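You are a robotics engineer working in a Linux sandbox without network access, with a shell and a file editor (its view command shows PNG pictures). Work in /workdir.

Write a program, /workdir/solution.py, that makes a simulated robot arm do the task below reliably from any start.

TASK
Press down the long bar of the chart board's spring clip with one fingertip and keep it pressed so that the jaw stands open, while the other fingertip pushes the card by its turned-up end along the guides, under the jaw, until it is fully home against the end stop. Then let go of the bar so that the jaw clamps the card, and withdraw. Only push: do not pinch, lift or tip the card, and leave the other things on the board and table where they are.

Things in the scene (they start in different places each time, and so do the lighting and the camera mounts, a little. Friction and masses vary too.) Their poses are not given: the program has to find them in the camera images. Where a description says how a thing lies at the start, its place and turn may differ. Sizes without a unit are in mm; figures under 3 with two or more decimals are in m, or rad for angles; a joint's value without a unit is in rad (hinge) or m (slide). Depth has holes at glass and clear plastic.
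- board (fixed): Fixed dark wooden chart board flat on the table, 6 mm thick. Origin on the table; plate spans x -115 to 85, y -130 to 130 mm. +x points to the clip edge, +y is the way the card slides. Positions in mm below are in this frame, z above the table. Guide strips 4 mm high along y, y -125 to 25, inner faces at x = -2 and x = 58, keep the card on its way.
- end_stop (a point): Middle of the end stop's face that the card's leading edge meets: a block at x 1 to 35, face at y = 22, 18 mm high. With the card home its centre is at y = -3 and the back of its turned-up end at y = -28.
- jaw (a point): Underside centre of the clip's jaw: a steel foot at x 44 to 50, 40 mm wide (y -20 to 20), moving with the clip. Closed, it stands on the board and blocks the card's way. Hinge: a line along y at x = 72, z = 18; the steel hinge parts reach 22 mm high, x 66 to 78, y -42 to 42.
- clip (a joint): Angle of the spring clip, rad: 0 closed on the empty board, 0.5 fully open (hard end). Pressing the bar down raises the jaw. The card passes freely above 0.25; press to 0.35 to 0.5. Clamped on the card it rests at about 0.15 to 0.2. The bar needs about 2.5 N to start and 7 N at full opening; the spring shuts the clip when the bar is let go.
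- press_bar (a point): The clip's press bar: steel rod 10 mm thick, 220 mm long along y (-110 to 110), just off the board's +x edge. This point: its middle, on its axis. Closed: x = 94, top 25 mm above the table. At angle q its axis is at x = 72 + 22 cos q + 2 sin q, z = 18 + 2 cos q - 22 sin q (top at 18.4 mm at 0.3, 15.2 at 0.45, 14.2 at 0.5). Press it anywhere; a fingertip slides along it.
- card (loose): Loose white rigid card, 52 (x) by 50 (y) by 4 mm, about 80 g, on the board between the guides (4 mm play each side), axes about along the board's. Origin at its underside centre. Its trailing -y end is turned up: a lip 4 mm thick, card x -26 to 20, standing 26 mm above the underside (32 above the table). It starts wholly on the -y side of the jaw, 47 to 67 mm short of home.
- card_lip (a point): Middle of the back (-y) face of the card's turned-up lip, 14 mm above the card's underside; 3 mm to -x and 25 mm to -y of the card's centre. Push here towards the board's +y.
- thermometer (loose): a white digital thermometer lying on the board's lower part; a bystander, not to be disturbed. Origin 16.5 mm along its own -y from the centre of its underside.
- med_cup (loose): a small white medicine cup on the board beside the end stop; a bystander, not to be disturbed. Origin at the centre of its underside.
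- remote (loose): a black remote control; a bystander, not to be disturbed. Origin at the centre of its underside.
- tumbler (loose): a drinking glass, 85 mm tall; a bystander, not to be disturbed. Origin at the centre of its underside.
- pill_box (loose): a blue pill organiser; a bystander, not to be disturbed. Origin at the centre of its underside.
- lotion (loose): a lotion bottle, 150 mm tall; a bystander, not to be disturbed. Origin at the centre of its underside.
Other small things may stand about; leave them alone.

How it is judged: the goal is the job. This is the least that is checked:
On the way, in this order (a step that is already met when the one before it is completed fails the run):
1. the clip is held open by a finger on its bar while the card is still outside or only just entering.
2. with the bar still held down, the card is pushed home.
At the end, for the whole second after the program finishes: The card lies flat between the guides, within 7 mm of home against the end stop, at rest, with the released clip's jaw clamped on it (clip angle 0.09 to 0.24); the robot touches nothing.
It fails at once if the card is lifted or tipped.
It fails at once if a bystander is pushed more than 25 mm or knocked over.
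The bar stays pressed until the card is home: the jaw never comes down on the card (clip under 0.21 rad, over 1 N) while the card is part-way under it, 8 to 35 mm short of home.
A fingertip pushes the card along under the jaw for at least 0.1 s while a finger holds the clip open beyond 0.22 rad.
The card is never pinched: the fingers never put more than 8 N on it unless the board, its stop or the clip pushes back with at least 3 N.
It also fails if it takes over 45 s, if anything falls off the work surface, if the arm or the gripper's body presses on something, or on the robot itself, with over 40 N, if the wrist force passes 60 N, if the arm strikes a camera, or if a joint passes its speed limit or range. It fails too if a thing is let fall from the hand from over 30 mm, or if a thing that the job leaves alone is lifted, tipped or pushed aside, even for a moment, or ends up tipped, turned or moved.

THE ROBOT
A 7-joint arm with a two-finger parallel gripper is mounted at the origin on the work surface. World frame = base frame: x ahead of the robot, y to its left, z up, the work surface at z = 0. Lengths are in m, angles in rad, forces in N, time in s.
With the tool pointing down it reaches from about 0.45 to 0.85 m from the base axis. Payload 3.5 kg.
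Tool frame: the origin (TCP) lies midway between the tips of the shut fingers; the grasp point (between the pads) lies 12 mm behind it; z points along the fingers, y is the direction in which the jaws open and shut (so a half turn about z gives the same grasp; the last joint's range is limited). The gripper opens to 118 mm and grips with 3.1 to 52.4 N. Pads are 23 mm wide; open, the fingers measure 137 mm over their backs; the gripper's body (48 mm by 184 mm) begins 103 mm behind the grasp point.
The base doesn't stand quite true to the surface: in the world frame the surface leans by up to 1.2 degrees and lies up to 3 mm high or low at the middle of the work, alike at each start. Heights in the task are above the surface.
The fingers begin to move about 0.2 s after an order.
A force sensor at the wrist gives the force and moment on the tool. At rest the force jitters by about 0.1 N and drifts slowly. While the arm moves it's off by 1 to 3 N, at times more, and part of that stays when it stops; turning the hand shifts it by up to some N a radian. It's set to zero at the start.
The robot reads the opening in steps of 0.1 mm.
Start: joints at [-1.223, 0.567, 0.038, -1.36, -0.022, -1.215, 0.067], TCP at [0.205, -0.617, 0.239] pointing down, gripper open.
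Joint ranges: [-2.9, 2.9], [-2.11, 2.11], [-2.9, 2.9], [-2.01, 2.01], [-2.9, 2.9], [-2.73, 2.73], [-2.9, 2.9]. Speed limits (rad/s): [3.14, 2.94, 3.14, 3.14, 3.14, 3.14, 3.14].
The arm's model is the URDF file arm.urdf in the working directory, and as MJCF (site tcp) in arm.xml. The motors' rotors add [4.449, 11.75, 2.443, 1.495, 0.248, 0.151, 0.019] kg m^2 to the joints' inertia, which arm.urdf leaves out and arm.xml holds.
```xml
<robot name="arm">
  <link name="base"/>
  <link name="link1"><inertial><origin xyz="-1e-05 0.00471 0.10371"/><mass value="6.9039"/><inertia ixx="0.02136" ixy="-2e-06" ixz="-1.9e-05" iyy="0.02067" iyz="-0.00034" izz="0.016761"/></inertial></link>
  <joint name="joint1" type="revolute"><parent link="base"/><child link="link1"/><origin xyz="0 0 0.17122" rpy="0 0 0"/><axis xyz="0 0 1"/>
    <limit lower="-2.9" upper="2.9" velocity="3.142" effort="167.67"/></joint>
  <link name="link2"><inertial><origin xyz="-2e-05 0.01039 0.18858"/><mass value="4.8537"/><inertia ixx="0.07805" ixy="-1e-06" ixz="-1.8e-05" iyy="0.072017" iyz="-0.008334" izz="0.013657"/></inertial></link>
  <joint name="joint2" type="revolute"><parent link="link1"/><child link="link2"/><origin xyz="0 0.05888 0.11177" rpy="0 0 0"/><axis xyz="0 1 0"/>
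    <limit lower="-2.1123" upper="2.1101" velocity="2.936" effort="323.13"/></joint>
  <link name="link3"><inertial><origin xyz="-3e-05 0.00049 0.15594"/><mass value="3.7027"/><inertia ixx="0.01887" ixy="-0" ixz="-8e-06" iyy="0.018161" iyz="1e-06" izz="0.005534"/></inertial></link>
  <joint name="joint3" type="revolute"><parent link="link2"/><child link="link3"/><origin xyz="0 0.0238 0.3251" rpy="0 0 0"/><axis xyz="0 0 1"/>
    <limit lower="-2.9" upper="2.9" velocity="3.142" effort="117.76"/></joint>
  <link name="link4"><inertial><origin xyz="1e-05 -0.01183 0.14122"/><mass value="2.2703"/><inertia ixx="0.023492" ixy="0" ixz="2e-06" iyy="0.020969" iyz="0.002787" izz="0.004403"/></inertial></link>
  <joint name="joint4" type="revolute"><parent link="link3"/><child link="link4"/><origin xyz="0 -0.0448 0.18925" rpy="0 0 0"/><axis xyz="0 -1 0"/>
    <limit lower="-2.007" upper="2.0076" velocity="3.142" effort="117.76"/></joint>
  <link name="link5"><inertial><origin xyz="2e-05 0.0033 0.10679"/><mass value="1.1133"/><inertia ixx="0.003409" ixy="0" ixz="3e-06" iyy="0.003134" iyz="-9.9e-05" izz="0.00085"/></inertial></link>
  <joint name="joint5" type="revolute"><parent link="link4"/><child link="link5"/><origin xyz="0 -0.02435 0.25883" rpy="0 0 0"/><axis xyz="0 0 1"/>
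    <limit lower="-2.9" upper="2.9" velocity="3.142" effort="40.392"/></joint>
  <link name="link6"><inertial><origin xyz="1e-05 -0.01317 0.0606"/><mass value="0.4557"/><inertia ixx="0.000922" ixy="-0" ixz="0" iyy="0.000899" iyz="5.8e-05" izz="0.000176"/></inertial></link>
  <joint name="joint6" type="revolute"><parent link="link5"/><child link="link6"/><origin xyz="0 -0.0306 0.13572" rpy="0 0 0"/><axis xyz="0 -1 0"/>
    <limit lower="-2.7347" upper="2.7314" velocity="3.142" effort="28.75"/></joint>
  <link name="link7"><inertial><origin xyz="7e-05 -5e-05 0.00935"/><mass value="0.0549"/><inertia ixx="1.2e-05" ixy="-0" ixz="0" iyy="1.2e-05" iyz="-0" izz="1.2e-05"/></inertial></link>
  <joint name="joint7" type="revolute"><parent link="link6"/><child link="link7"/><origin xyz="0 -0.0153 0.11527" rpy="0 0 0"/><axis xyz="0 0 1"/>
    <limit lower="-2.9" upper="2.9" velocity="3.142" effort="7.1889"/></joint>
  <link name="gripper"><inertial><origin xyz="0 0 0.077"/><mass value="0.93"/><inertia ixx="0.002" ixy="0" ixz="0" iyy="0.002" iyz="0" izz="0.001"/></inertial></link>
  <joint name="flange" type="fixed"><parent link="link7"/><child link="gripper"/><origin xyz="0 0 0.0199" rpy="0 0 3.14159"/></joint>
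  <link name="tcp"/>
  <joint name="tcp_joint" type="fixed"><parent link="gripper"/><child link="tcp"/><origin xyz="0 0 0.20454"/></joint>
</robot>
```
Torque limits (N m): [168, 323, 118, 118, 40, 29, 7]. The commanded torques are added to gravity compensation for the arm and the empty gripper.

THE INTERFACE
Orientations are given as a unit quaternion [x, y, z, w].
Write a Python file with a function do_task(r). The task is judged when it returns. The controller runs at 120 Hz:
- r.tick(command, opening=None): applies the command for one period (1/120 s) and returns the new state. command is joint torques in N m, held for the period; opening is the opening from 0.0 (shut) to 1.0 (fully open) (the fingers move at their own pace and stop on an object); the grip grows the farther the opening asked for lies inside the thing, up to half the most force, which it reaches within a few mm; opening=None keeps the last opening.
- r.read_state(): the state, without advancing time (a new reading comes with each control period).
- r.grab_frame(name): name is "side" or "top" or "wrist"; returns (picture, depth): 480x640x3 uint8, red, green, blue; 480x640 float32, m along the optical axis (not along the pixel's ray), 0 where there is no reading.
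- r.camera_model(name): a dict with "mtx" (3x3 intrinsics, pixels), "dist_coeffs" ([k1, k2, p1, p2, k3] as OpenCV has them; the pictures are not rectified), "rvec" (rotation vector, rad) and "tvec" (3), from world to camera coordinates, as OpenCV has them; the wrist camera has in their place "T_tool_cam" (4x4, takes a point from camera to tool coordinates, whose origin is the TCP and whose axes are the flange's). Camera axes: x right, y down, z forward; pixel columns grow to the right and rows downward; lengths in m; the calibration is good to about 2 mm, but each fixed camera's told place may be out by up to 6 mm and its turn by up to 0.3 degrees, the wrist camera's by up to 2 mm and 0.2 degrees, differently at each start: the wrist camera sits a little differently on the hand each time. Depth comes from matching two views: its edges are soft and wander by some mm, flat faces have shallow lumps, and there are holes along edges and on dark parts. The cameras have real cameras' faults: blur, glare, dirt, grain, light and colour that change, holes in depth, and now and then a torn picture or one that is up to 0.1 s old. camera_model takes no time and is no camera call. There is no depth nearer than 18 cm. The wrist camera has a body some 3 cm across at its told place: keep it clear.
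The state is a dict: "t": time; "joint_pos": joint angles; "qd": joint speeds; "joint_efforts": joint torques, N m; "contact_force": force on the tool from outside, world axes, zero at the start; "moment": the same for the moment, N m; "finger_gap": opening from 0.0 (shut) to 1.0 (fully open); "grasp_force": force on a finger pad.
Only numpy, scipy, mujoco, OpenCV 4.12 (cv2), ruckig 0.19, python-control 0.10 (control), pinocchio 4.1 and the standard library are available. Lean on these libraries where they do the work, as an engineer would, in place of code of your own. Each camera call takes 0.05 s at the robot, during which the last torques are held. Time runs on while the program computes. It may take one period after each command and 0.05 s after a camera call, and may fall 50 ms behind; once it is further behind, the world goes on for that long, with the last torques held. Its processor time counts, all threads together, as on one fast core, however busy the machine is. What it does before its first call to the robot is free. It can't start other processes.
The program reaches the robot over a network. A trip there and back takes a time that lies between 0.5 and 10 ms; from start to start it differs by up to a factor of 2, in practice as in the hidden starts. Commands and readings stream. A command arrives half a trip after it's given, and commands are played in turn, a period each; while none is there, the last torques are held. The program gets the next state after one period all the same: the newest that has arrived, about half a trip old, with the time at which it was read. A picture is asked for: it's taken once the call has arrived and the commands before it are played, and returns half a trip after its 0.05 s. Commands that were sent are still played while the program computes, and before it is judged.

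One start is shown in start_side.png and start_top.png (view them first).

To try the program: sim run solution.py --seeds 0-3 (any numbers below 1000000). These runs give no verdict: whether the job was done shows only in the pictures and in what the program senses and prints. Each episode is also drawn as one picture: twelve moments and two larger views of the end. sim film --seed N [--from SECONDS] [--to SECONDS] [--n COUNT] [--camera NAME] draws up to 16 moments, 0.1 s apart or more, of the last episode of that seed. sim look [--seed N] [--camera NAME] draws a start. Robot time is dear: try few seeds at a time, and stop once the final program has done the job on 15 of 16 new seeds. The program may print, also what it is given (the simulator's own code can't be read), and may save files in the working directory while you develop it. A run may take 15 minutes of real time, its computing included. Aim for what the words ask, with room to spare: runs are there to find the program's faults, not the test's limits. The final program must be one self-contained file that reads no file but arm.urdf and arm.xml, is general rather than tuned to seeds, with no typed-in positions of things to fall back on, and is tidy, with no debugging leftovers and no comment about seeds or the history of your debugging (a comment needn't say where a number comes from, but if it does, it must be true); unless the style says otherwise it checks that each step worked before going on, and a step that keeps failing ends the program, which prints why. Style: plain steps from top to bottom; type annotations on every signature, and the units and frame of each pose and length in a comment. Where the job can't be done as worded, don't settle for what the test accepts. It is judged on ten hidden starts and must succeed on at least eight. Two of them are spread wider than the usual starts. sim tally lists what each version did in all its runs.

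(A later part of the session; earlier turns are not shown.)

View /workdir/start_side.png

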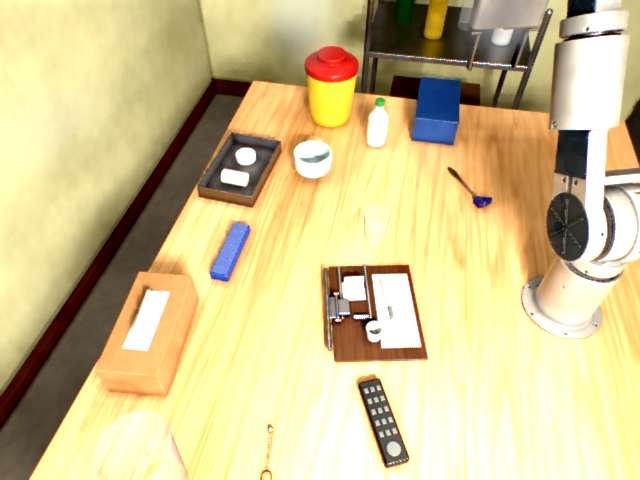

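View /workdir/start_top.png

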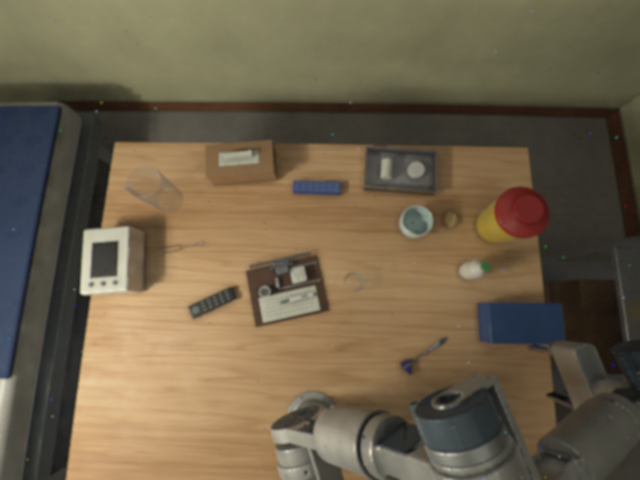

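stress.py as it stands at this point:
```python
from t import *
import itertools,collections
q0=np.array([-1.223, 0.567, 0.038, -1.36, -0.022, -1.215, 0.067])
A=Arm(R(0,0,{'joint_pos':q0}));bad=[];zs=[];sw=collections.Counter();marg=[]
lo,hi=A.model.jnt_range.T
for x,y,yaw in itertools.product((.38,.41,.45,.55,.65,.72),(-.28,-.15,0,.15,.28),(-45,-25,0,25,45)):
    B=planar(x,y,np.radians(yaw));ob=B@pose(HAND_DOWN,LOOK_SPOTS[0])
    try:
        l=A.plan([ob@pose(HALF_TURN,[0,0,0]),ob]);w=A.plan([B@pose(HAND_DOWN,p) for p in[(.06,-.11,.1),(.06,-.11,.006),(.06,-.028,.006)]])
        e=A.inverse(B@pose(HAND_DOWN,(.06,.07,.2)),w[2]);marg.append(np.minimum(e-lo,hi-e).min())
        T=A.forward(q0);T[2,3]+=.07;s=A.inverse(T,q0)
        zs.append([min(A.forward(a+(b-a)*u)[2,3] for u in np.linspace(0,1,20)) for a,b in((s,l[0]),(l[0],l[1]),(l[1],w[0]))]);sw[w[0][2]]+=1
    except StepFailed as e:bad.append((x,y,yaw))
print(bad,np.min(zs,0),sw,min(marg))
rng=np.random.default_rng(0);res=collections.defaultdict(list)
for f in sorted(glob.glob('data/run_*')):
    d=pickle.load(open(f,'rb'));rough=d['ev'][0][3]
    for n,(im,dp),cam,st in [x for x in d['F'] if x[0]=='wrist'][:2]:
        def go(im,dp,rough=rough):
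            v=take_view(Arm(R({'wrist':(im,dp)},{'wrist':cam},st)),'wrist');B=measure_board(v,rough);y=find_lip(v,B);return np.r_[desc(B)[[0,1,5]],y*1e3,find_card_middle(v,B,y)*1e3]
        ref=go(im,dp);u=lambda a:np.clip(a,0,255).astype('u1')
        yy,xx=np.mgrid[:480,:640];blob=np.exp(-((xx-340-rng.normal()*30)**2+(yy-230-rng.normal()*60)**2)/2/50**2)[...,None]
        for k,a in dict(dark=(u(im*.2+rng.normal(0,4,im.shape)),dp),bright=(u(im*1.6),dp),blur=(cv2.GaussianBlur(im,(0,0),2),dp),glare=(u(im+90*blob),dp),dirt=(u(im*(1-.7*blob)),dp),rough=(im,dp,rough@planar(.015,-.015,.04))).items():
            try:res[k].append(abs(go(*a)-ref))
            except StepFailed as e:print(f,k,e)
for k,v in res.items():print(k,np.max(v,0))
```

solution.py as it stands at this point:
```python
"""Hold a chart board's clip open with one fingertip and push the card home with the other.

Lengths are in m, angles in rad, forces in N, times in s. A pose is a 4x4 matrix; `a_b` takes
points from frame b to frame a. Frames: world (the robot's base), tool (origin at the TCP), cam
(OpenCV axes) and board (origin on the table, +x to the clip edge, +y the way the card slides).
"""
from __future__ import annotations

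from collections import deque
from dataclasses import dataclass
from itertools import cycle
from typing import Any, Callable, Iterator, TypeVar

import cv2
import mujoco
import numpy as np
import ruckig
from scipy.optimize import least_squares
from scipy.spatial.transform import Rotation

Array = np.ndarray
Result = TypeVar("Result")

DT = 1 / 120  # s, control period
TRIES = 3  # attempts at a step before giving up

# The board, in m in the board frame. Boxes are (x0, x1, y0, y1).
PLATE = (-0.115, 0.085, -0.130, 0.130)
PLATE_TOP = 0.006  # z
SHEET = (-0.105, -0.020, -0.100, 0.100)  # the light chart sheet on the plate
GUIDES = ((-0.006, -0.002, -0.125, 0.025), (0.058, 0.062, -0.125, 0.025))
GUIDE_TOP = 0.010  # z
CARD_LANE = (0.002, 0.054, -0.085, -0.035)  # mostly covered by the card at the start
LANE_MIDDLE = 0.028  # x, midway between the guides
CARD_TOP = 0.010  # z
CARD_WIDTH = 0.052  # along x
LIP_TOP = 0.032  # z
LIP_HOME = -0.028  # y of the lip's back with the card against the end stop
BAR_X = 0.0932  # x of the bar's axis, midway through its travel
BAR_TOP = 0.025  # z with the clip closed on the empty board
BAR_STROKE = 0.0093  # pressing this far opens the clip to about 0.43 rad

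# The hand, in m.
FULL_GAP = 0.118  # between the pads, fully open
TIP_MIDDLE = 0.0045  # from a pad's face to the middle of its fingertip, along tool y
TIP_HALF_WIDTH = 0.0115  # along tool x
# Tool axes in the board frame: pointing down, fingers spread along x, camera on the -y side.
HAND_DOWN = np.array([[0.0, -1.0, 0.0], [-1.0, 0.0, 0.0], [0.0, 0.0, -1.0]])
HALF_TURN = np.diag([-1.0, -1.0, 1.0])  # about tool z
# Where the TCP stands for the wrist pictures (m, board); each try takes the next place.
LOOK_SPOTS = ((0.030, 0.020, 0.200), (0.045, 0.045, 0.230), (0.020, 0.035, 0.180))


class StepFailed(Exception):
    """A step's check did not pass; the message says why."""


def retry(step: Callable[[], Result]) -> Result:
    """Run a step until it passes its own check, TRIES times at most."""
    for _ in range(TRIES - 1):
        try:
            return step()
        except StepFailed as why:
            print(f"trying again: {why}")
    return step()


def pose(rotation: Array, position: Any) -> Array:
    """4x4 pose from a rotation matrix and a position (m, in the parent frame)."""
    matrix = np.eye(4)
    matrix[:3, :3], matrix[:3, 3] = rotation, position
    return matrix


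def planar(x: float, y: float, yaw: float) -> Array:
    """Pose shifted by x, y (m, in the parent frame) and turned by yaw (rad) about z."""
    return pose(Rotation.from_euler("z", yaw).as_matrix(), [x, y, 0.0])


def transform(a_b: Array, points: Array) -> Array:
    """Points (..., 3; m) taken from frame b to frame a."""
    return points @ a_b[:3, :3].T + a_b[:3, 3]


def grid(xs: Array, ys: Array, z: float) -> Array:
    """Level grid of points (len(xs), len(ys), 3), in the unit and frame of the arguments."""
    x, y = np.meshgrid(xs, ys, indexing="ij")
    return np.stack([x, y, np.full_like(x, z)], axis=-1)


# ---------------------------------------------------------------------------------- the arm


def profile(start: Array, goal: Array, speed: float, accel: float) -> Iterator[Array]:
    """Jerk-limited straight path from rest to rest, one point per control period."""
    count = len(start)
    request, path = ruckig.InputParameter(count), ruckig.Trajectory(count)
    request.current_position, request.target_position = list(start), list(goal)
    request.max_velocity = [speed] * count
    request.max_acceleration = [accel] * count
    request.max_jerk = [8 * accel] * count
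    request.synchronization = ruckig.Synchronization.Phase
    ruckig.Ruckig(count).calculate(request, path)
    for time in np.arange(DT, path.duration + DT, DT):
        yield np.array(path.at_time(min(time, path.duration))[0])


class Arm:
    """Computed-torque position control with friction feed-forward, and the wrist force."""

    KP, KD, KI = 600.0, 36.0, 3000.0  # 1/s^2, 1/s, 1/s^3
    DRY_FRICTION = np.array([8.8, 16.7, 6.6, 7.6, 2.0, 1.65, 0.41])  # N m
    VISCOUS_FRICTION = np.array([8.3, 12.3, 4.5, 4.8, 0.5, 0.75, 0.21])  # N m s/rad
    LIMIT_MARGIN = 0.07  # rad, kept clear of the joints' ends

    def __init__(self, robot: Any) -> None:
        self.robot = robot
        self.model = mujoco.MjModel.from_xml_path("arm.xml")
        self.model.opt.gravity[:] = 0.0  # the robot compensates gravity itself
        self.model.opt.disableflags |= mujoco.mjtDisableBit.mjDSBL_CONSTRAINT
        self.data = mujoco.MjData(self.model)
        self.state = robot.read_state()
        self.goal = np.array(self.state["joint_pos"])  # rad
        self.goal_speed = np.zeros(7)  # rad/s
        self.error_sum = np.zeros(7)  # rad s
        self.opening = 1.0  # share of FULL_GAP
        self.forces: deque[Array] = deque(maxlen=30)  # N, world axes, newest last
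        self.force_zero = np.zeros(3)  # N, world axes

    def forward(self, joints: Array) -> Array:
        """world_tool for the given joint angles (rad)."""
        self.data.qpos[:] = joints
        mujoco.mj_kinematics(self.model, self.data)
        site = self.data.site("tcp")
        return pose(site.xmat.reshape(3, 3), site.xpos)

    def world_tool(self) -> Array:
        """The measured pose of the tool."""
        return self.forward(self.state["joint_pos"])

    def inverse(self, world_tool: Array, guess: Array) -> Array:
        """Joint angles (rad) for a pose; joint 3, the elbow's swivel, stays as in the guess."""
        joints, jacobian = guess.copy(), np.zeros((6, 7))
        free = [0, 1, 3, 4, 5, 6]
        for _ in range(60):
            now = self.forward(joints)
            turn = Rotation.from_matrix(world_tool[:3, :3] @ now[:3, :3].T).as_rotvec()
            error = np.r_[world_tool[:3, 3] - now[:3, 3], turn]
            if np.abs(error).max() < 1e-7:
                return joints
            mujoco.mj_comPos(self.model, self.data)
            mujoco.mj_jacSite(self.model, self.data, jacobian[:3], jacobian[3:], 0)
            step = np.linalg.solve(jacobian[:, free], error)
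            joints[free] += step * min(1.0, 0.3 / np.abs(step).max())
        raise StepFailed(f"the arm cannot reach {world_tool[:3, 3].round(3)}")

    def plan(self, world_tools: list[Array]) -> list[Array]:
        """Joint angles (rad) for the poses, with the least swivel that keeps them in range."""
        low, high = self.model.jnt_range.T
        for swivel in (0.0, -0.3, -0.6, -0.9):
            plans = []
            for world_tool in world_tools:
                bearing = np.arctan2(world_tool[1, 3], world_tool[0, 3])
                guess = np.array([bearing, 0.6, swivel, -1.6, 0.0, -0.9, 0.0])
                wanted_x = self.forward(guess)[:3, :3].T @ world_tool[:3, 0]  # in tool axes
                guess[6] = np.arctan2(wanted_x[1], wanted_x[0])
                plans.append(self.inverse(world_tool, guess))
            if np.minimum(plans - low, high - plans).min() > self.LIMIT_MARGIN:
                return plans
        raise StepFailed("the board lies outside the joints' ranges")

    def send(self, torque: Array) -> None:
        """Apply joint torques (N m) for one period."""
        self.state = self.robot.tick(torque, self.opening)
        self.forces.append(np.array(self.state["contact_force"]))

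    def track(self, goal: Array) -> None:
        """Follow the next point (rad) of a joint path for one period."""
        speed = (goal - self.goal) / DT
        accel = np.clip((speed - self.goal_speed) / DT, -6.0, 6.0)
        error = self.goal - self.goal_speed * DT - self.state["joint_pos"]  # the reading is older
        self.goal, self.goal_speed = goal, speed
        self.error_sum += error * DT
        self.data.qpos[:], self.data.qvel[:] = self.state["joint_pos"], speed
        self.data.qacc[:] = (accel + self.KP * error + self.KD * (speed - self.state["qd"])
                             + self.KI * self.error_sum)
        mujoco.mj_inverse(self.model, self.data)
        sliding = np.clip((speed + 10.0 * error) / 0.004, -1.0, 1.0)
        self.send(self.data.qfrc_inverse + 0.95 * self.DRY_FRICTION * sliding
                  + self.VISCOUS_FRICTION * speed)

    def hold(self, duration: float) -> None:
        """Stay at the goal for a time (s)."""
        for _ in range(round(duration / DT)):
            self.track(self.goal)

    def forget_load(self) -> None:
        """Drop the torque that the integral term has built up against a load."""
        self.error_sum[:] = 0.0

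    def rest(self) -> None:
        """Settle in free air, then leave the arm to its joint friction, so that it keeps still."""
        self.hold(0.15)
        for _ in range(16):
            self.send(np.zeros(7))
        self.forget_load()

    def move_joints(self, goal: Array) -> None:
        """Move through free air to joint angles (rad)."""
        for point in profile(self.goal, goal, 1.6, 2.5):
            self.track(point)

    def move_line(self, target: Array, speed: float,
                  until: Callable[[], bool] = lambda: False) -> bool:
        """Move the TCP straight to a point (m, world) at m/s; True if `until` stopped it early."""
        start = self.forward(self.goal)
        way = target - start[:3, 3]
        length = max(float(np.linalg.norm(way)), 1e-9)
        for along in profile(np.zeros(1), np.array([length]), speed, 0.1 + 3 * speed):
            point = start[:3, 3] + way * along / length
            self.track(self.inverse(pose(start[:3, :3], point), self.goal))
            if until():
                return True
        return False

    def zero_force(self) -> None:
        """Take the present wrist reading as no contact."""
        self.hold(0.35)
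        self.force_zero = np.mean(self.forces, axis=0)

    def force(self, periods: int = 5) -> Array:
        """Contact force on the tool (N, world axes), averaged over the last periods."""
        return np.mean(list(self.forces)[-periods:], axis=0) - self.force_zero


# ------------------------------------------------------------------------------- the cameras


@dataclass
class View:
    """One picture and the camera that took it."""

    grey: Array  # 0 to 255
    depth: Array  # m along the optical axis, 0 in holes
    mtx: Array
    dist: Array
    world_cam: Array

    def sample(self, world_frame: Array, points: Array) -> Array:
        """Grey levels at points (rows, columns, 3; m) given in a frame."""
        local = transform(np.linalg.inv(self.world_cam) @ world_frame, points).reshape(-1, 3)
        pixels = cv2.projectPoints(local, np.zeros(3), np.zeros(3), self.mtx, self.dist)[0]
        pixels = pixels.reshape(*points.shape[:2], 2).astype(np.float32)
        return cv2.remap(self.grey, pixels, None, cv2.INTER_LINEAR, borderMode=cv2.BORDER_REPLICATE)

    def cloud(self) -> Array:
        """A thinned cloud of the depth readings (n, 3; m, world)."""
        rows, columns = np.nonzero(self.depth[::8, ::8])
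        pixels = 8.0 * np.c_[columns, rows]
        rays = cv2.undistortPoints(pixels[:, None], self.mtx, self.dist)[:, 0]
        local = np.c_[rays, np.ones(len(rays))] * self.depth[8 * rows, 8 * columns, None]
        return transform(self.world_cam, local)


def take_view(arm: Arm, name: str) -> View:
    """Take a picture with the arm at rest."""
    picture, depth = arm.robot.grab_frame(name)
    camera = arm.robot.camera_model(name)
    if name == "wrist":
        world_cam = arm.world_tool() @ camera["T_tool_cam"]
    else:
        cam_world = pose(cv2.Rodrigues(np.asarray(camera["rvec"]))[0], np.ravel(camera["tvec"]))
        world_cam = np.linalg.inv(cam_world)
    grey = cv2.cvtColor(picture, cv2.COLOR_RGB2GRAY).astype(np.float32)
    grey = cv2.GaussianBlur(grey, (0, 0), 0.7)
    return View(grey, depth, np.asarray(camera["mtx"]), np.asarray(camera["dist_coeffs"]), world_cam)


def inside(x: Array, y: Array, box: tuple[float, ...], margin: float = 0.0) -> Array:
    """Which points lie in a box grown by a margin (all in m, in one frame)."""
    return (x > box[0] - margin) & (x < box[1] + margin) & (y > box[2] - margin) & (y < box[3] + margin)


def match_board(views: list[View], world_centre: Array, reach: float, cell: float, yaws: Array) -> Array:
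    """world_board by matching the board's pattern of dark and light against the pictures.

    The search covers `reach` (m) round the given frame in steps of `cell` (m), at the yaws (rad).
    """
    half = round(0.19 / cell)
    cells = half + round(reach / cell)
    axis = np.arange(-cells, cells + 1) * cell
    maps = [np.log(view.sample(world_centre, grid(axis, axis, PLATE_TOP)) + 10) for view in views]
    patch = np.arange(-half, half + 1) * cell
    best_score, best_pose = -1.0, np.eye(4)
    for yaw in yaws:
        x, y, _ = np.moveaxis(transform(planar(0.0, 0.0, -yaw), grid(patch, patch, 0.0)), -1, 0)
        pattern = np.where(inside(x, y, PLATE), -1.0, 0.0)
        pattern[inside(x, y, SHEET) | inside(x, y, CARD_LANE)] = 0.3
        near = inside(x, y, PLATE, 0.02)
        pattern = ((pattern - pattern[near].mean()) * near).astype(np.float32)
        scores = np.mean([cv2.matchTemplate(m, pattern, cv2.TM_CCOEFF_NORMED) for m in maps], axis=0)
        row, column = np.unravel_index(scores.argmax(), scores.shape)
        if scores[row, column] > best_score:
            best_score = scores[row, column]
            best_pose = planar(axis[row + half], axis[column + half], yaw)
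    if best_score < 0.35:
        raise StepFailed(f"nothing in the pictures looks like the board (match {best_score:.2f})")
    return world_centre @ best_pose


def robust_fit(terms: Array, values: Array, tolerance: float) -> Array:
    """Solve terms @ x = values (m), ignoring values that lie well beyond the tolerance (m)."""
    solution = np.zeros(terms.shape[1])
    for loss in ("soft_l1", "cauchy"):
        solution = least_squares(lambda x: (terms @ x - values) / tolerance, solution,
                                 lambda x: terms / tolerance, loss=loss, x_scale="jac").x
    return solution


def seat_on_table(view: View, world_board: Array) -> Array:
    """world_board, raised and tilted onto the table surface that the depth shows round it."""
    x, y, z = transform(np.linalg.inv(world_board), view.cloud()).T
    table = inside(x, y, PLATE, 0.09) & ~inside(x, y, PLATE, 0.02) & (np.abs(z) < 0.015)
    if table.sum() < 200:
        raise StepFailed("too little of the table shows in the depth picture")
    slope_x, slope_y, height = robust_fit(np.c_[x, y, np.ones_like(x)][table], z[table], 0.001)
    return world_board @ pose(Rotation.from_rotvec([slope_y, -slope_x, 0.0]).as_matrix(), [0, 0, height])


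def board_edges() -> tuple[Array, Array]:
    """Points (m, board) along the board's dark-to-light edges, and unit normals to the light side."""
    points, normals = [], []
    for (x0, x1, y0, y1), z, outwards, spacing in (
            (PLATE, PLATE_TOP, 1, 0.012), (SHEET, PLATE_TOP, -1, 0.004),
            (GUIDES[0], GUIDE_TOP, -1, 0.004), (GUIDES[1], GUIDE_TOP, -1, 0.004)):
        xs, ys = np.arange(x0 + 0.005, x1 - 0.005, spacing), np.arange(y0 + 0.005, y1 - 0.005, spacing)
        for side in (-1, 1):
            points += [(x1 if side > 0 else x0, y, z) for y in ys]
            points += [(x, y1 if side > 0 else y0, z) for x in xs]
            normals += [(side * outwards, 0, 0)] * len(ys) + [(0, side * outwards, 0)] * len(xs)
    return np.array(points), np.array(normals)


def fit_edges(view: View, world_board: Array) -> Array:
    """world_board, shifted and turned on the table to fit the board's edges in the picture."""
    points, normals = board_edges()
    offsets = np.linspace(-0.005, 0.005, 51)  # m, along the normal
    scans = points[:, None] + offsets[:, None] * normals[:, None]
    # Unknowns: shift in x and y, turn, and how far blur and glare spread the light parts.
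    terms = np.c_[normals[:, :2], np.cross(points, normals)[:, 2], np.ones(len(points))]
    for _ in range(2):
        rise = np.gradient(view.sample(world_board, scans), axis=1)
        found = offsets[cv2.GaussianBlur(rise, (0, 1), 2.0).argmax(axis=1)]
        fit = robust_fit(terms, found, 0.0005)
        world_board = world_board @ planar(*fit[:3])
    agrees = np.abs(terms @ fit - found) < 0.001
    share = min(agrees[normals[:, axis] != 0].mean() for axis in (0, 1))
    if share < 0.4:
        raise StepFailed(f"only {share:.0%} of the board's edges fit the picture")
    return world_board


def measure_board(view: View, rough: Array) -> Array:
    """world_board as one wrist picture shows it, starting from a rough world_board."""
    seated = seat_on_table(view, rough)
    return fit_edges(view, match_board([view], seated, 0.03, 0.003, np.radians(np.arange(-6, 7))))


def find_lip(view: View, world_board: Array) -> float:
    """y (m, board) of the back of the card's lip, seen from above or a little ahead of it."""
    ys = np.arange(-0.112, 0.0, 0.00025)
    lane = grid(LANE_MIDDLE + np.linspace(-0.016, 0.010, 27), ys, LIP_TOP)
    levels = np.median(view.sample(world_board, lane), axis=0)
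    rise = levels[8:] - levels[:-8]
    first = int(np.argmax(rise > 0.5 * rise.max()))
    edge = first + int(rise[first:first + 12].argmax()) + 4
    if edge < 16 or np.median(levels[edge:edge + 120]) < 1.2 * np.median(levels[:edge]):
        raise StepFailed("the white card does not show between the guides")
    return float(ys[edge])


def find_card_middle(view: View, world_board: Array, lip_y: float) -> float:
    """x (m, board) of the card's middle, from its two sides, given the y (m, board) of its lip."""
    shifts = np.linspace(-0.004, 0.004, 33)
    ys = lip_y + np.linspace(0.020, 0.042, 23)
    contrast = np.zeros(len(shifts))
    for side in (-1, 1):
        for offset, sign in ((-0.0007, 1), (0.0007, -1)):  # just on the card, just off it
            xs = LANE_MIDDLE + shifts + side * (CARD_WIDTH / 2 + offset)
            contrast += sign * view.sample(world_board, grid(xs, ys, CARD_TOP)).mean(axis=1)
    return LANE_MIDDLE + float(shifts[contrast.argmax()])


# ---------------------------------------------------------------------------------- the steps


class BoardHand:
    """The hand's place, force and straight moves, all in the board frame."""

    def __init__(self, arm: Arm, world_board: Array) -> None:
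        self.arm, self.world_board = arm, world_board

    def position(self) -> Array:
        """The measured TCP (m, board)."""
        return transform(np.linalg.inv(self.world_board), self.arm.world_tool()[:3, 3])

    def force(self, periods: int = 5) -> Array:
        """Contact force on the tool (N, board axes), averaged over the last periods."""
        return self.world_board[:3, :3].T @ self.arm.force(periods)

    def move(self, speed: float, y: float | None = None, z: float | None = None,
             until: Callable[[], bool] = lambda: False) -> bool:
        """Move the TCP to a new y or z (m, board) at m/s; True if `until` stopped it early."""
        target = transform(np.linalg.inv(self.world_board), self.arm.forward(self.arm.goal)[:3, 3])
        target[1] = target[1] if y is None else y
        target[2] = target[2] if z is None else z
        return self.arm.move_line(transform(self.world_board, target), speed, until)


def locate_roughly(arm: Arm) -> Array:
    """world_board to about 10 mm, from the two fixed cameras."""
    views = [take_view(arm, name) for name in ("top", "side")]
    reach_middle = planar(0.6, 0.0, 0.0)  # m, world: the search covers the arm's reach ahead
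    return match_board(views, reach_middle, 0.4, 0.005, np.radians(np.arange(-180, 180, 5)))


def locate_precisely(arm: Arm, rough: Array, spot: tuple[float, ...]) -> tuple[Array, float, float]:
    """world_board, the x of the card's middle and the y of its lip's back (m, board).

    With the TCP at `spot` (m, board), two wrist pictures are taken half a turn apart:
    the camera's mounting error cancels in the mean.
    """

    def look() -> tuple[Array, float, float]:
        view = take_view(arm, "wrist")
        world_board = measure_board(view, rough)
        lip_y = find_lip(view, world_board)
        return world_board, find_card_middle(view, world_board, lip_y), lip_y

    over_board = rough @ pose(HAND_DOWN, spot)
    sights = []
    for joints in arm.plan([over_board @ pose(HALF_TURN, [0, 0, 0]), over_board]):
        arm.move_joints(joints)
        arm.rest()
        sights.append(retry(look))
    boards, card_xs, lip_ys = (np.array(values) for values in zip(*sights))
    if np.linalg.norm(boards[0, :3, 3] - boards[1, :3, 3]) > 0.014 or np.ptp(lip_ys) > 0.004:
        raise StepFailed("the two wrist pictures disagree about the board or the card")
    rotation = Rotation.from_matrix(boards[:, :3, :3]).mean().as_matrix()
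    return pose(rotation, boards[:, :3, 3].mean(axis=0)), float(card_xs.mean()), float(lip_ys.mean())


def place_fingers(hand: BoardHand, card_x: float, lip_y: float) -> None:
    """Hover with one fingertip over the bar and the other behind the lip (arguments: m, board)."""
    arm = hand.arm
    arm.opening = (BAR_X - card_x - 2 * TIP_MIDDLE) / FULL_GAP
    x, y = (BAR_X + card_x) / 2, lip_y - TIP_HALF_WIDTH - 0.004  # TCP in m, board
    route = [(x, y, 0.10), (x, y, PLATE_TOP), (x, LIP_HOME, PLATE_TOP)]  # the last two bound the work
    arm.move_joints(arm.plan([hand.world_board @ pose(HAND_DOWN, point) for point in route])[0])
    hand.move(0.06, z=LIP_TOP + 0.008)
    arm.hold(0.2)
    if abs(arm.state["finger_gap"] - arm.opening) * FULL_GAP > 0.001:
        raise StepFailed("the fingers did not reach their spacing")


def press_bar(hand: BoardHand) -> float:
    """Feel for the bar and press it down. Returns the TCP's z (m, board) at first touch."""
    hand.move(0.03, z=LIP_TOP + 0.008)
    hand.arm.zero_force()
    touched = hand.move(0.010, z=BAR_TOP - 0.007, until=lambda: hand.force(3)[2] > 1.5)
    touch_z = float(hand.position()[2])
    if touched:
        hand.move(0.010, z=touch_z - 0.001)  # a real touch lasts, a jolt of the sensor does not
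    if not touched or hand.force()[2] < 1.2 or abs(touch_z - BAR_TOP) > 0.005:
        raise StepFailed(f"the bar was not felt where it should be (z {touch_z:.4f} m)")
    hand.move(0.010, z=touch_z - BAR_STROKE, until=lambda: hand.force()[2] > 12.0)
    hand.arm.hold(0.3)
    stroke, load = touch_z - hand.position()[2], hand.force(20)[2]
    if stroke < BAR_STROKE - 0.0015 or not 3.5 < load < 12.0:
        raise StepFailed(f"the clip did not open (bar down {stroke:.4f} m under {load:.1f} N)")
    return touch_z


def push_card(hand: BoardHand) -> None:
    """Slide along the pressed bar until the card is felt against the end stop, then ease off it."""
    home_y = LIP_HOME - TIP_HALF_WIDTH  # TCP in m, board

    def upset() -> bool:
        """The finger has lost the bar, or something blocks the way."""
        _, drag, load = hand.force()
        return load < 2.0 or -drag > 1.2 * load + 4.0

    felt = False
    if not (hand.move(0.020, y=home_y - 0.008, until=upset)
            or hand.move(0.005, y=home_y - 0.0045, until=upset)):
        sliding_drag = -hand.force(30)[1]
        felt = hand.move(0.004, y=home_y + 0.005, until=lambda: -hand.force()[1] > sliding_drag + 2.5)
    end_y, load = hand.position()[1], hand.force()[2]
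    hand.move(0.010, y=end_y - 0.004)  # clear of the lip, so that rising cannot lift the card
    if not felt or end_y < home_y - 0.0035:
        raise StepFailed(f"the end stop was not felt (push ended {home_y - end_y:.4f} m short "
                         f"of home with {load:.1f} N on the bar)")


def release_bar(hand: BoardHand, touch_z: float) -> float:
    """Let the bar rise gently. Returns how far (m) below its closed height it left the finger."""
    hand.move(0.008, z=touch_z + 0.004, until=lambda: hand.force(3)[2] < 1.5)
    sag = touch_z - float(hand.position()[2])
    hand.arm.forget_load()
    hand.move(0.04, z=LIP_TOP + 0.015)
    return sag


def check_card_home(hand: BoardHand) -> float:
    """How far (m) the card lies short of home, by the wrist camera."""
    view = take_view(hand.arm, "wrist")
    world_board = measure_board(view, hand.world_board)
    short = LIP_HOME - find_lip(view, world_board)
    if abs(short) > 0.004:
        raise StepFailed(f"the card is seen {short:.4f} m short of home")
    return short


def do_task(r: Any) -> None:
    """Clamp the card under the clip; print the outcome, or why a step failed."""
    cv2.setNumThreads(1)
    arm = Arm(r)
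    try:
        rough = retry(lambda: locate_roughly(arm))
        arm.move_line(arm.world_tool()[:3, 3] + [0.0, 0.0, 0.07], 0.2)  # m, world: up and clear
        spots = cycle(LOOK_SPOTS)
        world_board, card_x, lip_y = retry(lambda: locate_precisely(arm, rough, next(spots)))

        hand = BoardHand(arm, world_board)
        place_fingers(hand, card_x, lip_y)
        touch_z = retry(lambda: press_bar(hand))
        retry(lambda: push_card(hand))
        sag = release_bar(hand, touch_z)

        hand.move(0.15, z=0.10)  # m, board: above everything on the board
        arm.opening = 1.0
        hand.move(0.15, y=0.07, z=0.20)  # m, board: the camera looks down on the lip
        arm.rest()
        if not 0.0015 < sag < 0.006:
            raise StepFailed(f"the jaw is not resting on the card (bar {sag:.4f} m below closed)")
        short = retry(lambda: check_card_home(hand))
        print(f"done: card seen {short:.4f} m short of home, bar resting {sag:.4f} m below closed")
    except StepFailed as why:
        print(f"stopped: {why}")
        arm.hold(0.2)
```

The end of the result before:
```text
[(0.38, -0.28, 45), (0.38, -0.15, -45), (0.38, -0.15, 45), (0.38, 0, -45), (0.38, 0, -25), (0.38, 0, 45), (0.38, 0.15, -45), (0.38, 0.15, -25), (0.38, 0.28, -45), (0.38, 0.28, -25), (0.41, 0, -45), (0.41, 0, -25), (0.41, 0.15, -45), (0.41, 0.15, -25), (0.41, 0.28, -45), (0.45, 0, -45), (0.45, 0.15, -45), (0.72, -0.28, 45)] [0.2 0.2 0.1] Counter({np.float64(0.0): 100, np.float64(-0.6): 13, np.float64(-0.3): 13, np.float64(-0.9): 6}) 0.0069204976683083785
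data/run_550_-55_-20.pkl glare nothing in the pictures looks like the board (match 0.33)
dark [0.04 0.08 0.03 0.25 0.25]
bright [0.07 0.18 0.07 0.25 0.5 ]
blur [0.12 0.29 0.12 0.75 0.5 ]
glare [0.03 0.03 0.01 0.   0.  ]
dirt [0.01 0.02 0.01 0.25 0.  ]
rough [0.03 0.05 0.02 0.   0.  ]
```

```bash
cd /workdir; python - <<'E'
s=open('solution.py').read()
def rep(a,b):
    global s
    assert s.count(a)==1,a
    s=s.replace(a,b)
a=s.index('        low, high = self.model.jnt_range.T');b=s.index('    def send(')
s=s[:a]+'''        low, high = self.model.jnt_range.T
        best_margin, best_plans = 0.0, []
        for swivel in (0.0, -0.3, -0.6, -0.9, -1.2):
            plans = []
            for world_tool in world_tools:
                bearing = np.arctan2(world_tool[1, 3], world_tool[0, 3])
                guess = np.array([bearing, 0.6, swivel, -1.6, 0.0, -0.9, 0.0])
                wanted_x = self.forward(guess)[:3, :3].T @ world_tool[:3, 0]  # in tool axes
                guess[6] = np.arctan2(wanted_x[1], wanted_x[0])
                plans.append(self.inverse(world_tool, guess))
            margin = np.minimum(plans - low, high - plans).min()
            if margin > best_margin:
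                best_margin, best_plans = margin, plans
            if margin > self.AMPLE_MARGIN:
                break
        if best_margin < self.LEAST_MARGIN:
            raise StepFailed("the board lies outside the joints' ranges")
        return best_plans

'''+s[b:]
rep("LIMIT_MARGIN = 0.07  # rad, kept clear of the joints' ends","AMPLE_MARGIN, LEAST_MARGIN = 0.07, 0.02  # rad, from the ends of the joints' ranges")
rep("best_score < 0.35","best_score < 0.25")
rep('''    route = [(x, y, 0.10), (x, y, PLATE_TOP), (x, LIP_HOME, PLATE_TOP)]  # the last two bound the work
''','''    # The hover, then the corners of the work to come, which must suit the same swivel.
    route = [(x, y, CLEAR_Z), (x, y, CARD_TOP), (x, LIP_HOME, CARD_TOP), (x, CHECK_Y, CHECK_Z)]
''')
rep('''        hand.move(0.15, z=0.10)  # m, board: above everything on the board
''','''        hand.move(0.15, z=CLEAR_Z)
''')
rep('''y=0.07, z=0.20)  # m, board: the camera looks down on the lip''','y=CHECK_Y, z=CHECK_Z)')
rep('''0.035, 0.180))
''','''0.035, 0.180))
CLEAR_Z = 0.10  # TCP height (m, board) above everything on the board
CHECK_Y, CHECK_Z = 0.07, 0.20  # TCP (m, board) with the camera over the lip of a card that is home
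''')
open('solution.py','w').write(s)
t=open('stress.py').read().replace("(.06,-.11,.006),(.06,-.028,.006)]","(.06,-.11,.01),(.06,-.028,.01),(.06,.07,.2)]")
open('stress.py','w').write(t)
E
python stress.py; awk 'length>105' solution.py; sim run solution.py --seeds 100-103
```

```text
[(0.38, -0.15, 45), (0.38, 0, -45), (0.38, 0, -25), (0.38, 0.15, -45), (0.38, 0.15, -25), (0.38, 0.28, -45), (0.41, 0, -45), (0.41, 0.15, -45), (0.41, 0.28, -45), (0.72, -0.28, 45)] [0.19 0.2  0.09] Counter({np.float64(0.0): 97, np.float64(-0.3): 15, np.float64(-0.6): 13, np.float64(-0.9): 8, np.float64(-1.2): 7}) 0.077041889164289
dark [0.04 0.08 0.03 0.25 0.25]
bright [0.07 0.18 0.07 0.25 0.5 ]
blur [0.12 0.29 0.12 0.75 0.5 ]
glare [0.03 0.03 0.01 0.   0.  ]
dirt [0.01 0.02 0.01 0.25 0.  ]
rough [0.03 0.05 0.02 0.   0.  ]
seed 100: ran (23.22 s, 0.14 s of it while the program computed)
  peaks (forces smoothed over 0.04 s; joint_speed as a share of its limit): {'wrist_N': 10.31, 'joint_speed': 0.51}
  printed:
    done: card seen -0.0003 m short of home, bar resting 0.0035 m below closed
seed 101: ran (23.07 s, 0.15 s of it while the program computed)
  peaks (forces smoothed over 0.04 s; joint_speed as a share of its limit): {'wrist_N': 11.01, 'joint_speed': 0.51}
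  printed:
    done: card seen -0.0000 m short of home, bar resting 0.0035 m below closed
seed 102: ran (23.49 s, 0.15 s of it while the program computed)
  peaks (forces smoothed over 0.04 s; joint_speed as a share of its limit): {'wrist_N': 10.7, 'joint_speed': 0.51}
  printed:
    done: card seen -0.0003 m short of home, bar resting 0.0035 m below closed
seed 103: ran (23.15 s, 0.14 s of it while the program computed)
  peaks (forces smoothed over 0.04 s; joint_speed as a share of its limit): {'wrist_N': 10.55, 'joint_speed': 0.51}
  printed:
    done: card seen -0.0000 m short of home, bar resting 0.0036 m below closed
seed 100 drawn, picture: /workdir/pics/film_21_100.png
seed 101 drawn, picture: /workdir/pics/film_21_101.png
seed 102 drawn, picture: /workdir/pics/film_21_102.png
seed 103 drawn, picture: /workdir/pics/film_21_103.png
4 run
```

```bash
cd /workdir; sim run solution.py --seeds 104-109 | grep -v drawn
```

```text
seed 104: ran (22.96 s, 0.13 s of it while the program computed)
  peaks (forces smoothed over 0.04 s; joint_speed as a share of its limit): {'wrist_N': 10.66, 'joint_speed': 0.51}
  printed:
    done: card seen -0.0000 m short of home, bar resting 0.0036 m below closed
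seed 105: ran (23.73 s, 0.14 s of it while the program computed)
  peaks (forces smoothed over 0.04 s; joint_speed as a share of its limit): {'wrist_N': 10.58, 'joint_speed': 0.51}
  printed:
    done: card seen -0.0000 m short of home, bar resting 0.0035 m below closed
seed 106: ran (23.67 s, 0.14 s of it while the program computed)
  peaks (forces smoothed over 0.04 s; joint_speed as a share of its limit): {'wrist_N': 10.9, 'joint_speed': 0.51}
  printed:
    done: card seen 0.0005 m short of home, bar resting 0.0034 m below closed
seed 107: ran (23.9 s, 0.14 s of it while the program computed)
  peaks (forces smoothed over 0.04 s; joint_speed as a share of its limit): {'wrist_N': 9.8, 'joint_speed': 0.51}
  printed:
    done: card seen -0.0005 m short of home, bar resting 0.0036 m below closed
seed 108: ran (23.68 s, 0.12 s of it while the program computed)
  peaks (forces smoothed over 0.04 s; joint_speed as a share of its limit): {'wrist_N': 10.16, 'joint_speed': 0.51}
  printed:
    done: card seen -0.0000 m short of home, bar resting 0.0035 m below closed
seed 109: ran (24.33 s, 0.12 s of it while the program computed)
  peaks (forces smoothed over 0.04 s; joint_speed as a share of its limit): {'wrist_N': 10.15, 'joint_speed': 0.51}
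  printed:
    done: card seen -0.0003 m short of home, bar resting 0.0035 m below closed
6 run
```

```bash
cd /workdir; sim run solution.py --seeds 110-115 | grep -v drawn; python - <<'E'
import cv2,glob,numpy as np
ims=[cv2.imread(glob.glob(f'pics/film_*_{s}.png')[0]) for s in range(100,116)]
w=[i[675:975,150:550] for i in ims]
cv2.imwrite('m.png',np.vstack([np.hstack(w[k:k+4]) for k in range(0,16,4)]))
w=[np.hstack([i[:225,:300],i[450:675,900:]]) for i in ims]
cv2.imwrite('m1.png',np.vstack([np.hstack(w[k:k+3]) for k in range(0,15,3)]+[np.hstack([w[15],0*w[0],0*w[0]])]))
E
sim tally
```

View /workdir/m.png

View /workdir/m1.png

```text
seed 110: ran (23.09 s, 0.15 s of it while the program computed)
  peaks (forces smoothed over 0.04 s; joint_speed as a share of its limit): {'wrist_N': 11.61, 'joint_speed': 0.51}
  printed:
    done: card seen -0.0000 m short of home, bar resting 0.0035 m below closed
seed 111: ran (23.97 s, 0.14 s of it while the program computed)
  peaks (forces smoothed over 0.04 s; joint_speed as a share of its limit): {'wrist_N': 10.79, 'joint_speed': 0.51}
  printed:
    done: card seen -0.0000 m short of home, bar resting 0.0035 m below closed
seed 112: ran (23.35 s, 0.14 s of it while the program computed)
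  peaks (forces smoothed over 0.04 s; joint_speed as a share of its limit): {'wrist_N': 10.59, 'joint_speed': 0.51}
  printed:
    done: card seen -0.0000 m short of home, bar resting 0.0036 m below closed
seed 113: ran (22.76 s, 0.14 s of it while the program computed)
  peaks (forces smoothed over 0.04 s; joint_speed as a share of its limit): {'wrist_N': 11.01, 'joint_speed': 0.51}
  printed:
    done: card seen -0.0005 m short of home, bar resting 0.0035 m below closed
seed 114: ran (23.44 s, 0.12 s of it while the program computed)
  peaks (forces smoothed over 0.04 s; joint_speed as a share of its limit): {'wrist_N': 10.69, 'joint_speed': 0.51}
  printed:
    done: card seen -0.0000 m short of home, bar resting 0.0035 m below closed
seed 115: ran (23.37 s, 0.12 s of it while the program computed)
  peaks (forces smoothed over 0.04 s; joint_speed as a share of its limit): {'wrist_N': 11.47, 'joint_speed': 0.51}
  printed:
    done: card seen -0.0000 m short of home, bar resting 0.0035 m below closed
6 run
version 1, grab.py: 10 runs, on seeds 0-9; peak wrist force 0 N, highest fall 0 mm, largest shift of a thing to be left alone 0 mm
version 2, ex1.py: 2 runs, on seeds 0-1; peak wrist force 1 N, highest fall 0 mm, largest shift of a thing to be left alone 0 mm
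version 3, dev.py: 5 runs, on seeds 0-4; peak wrist force 12 N, highest fall 0 mm, largest shift of a thing to be left alone 0 mm
version 4, solution.py as it stands: 16 runs, on seeds 100-115; peak wrist force 12 N, highest fall 0 mm, largest shift of a thing to be left alone 0 mm
```

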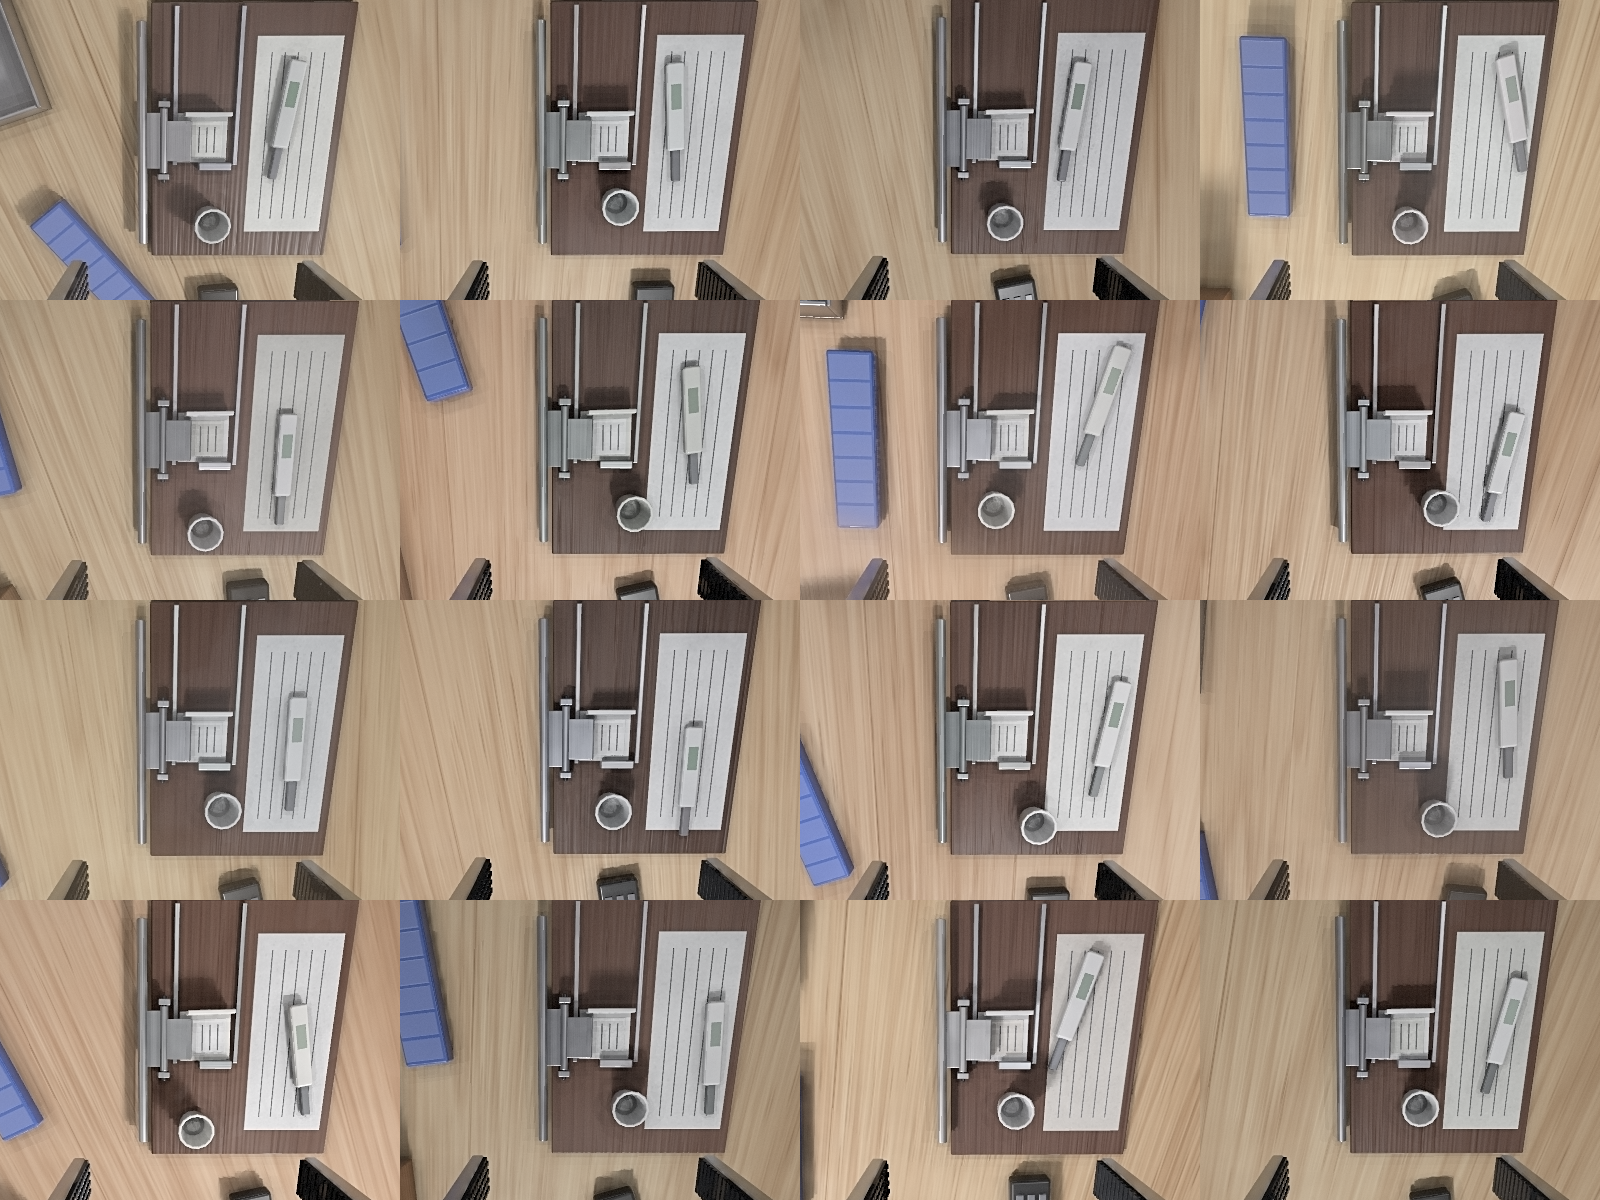

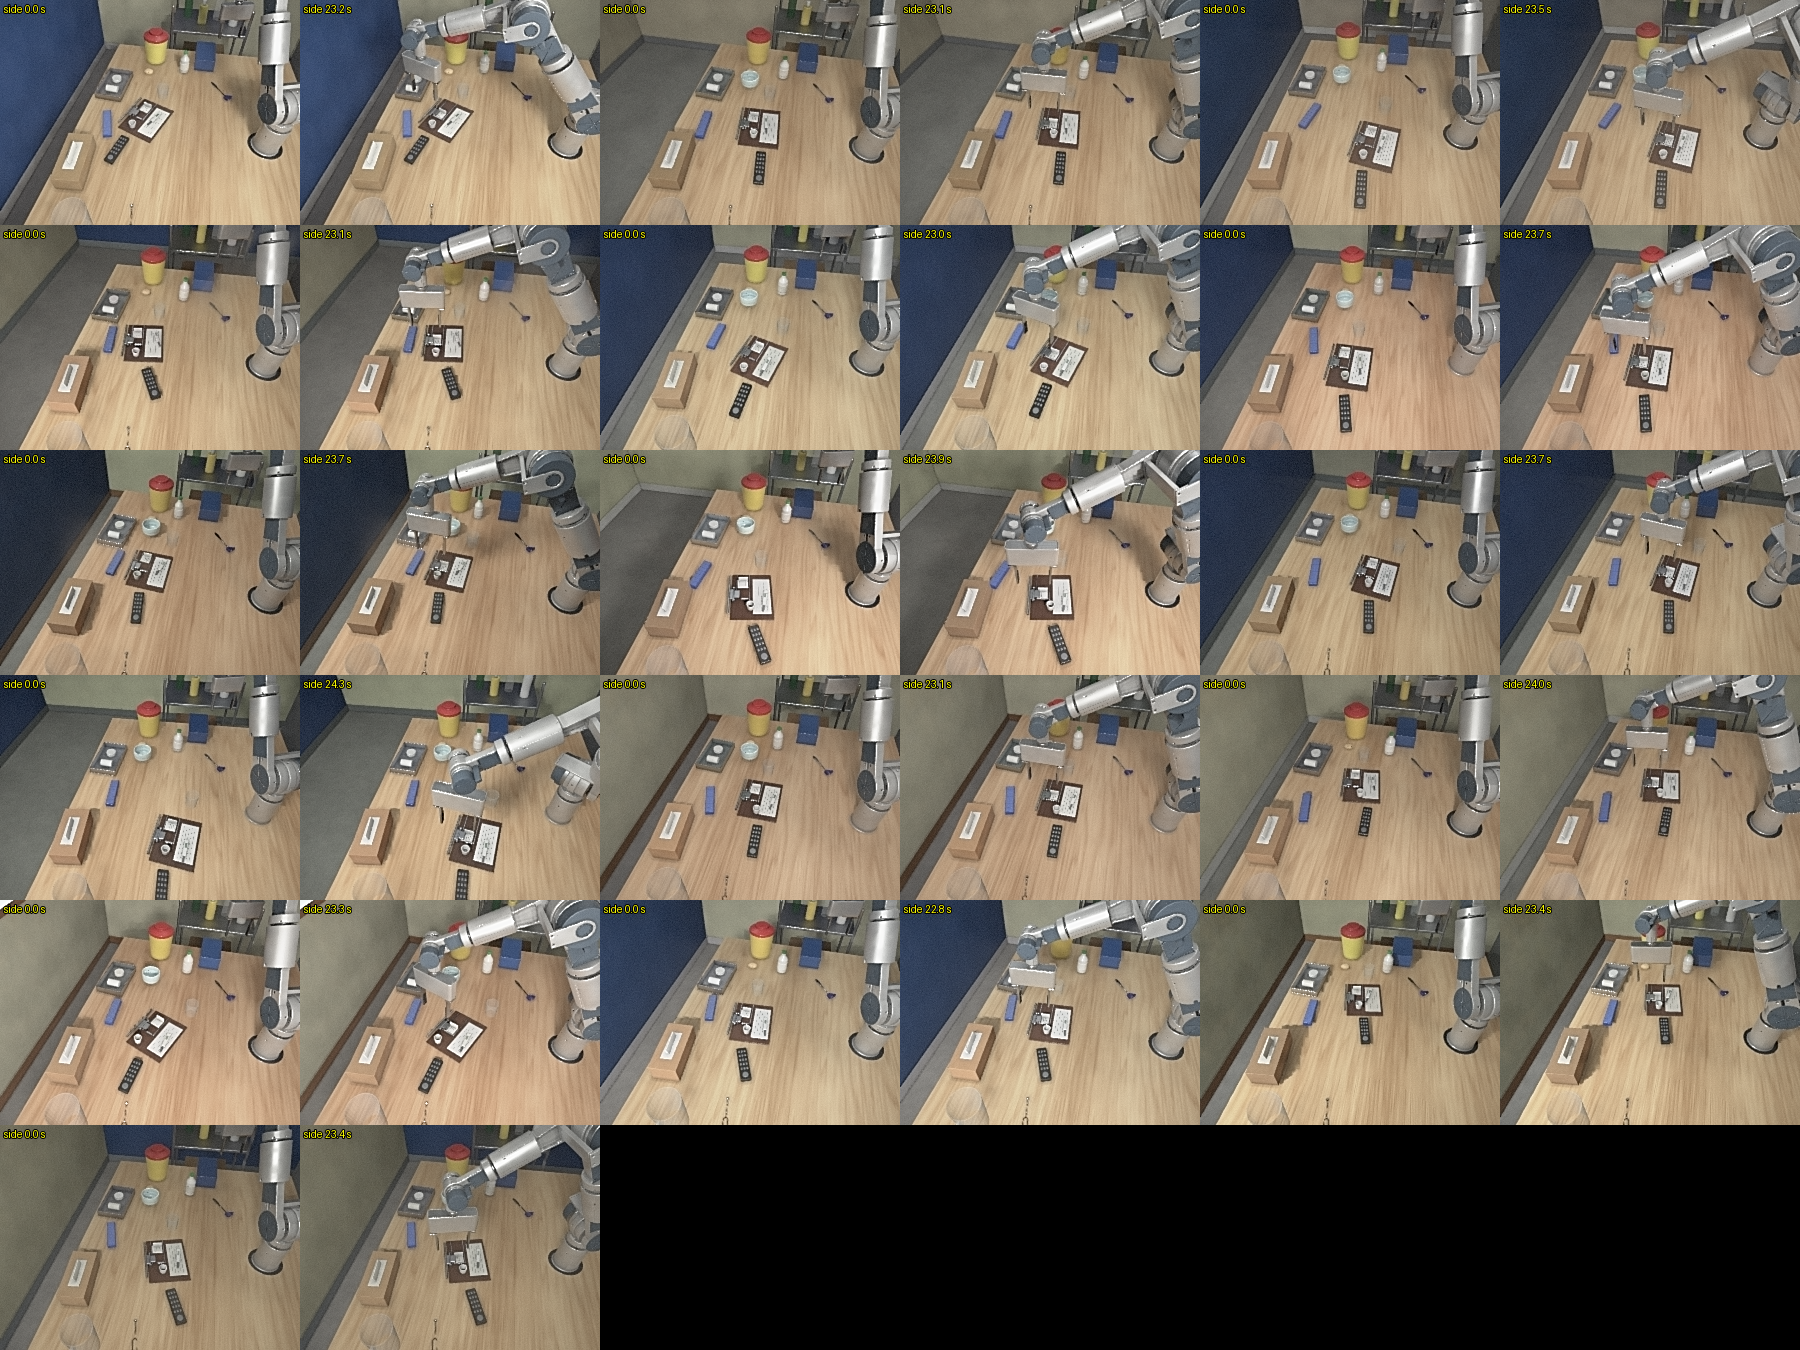

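```bash
cd /workdir; rm -rf data __pycache__ b2.py base.py dev.py ex1.py grab.py mom.py plot.py stress.py t.py v1.py wrap.txt m.png m0.png m1.png p.png; ls; grep -niE "seed|debug|pickle|open\(" solution.py; wc -l solution.py
```

```text
arm.urdf
arm.xml
pics
solution.py
start_side.png
start_top.png
559 solution.py
```

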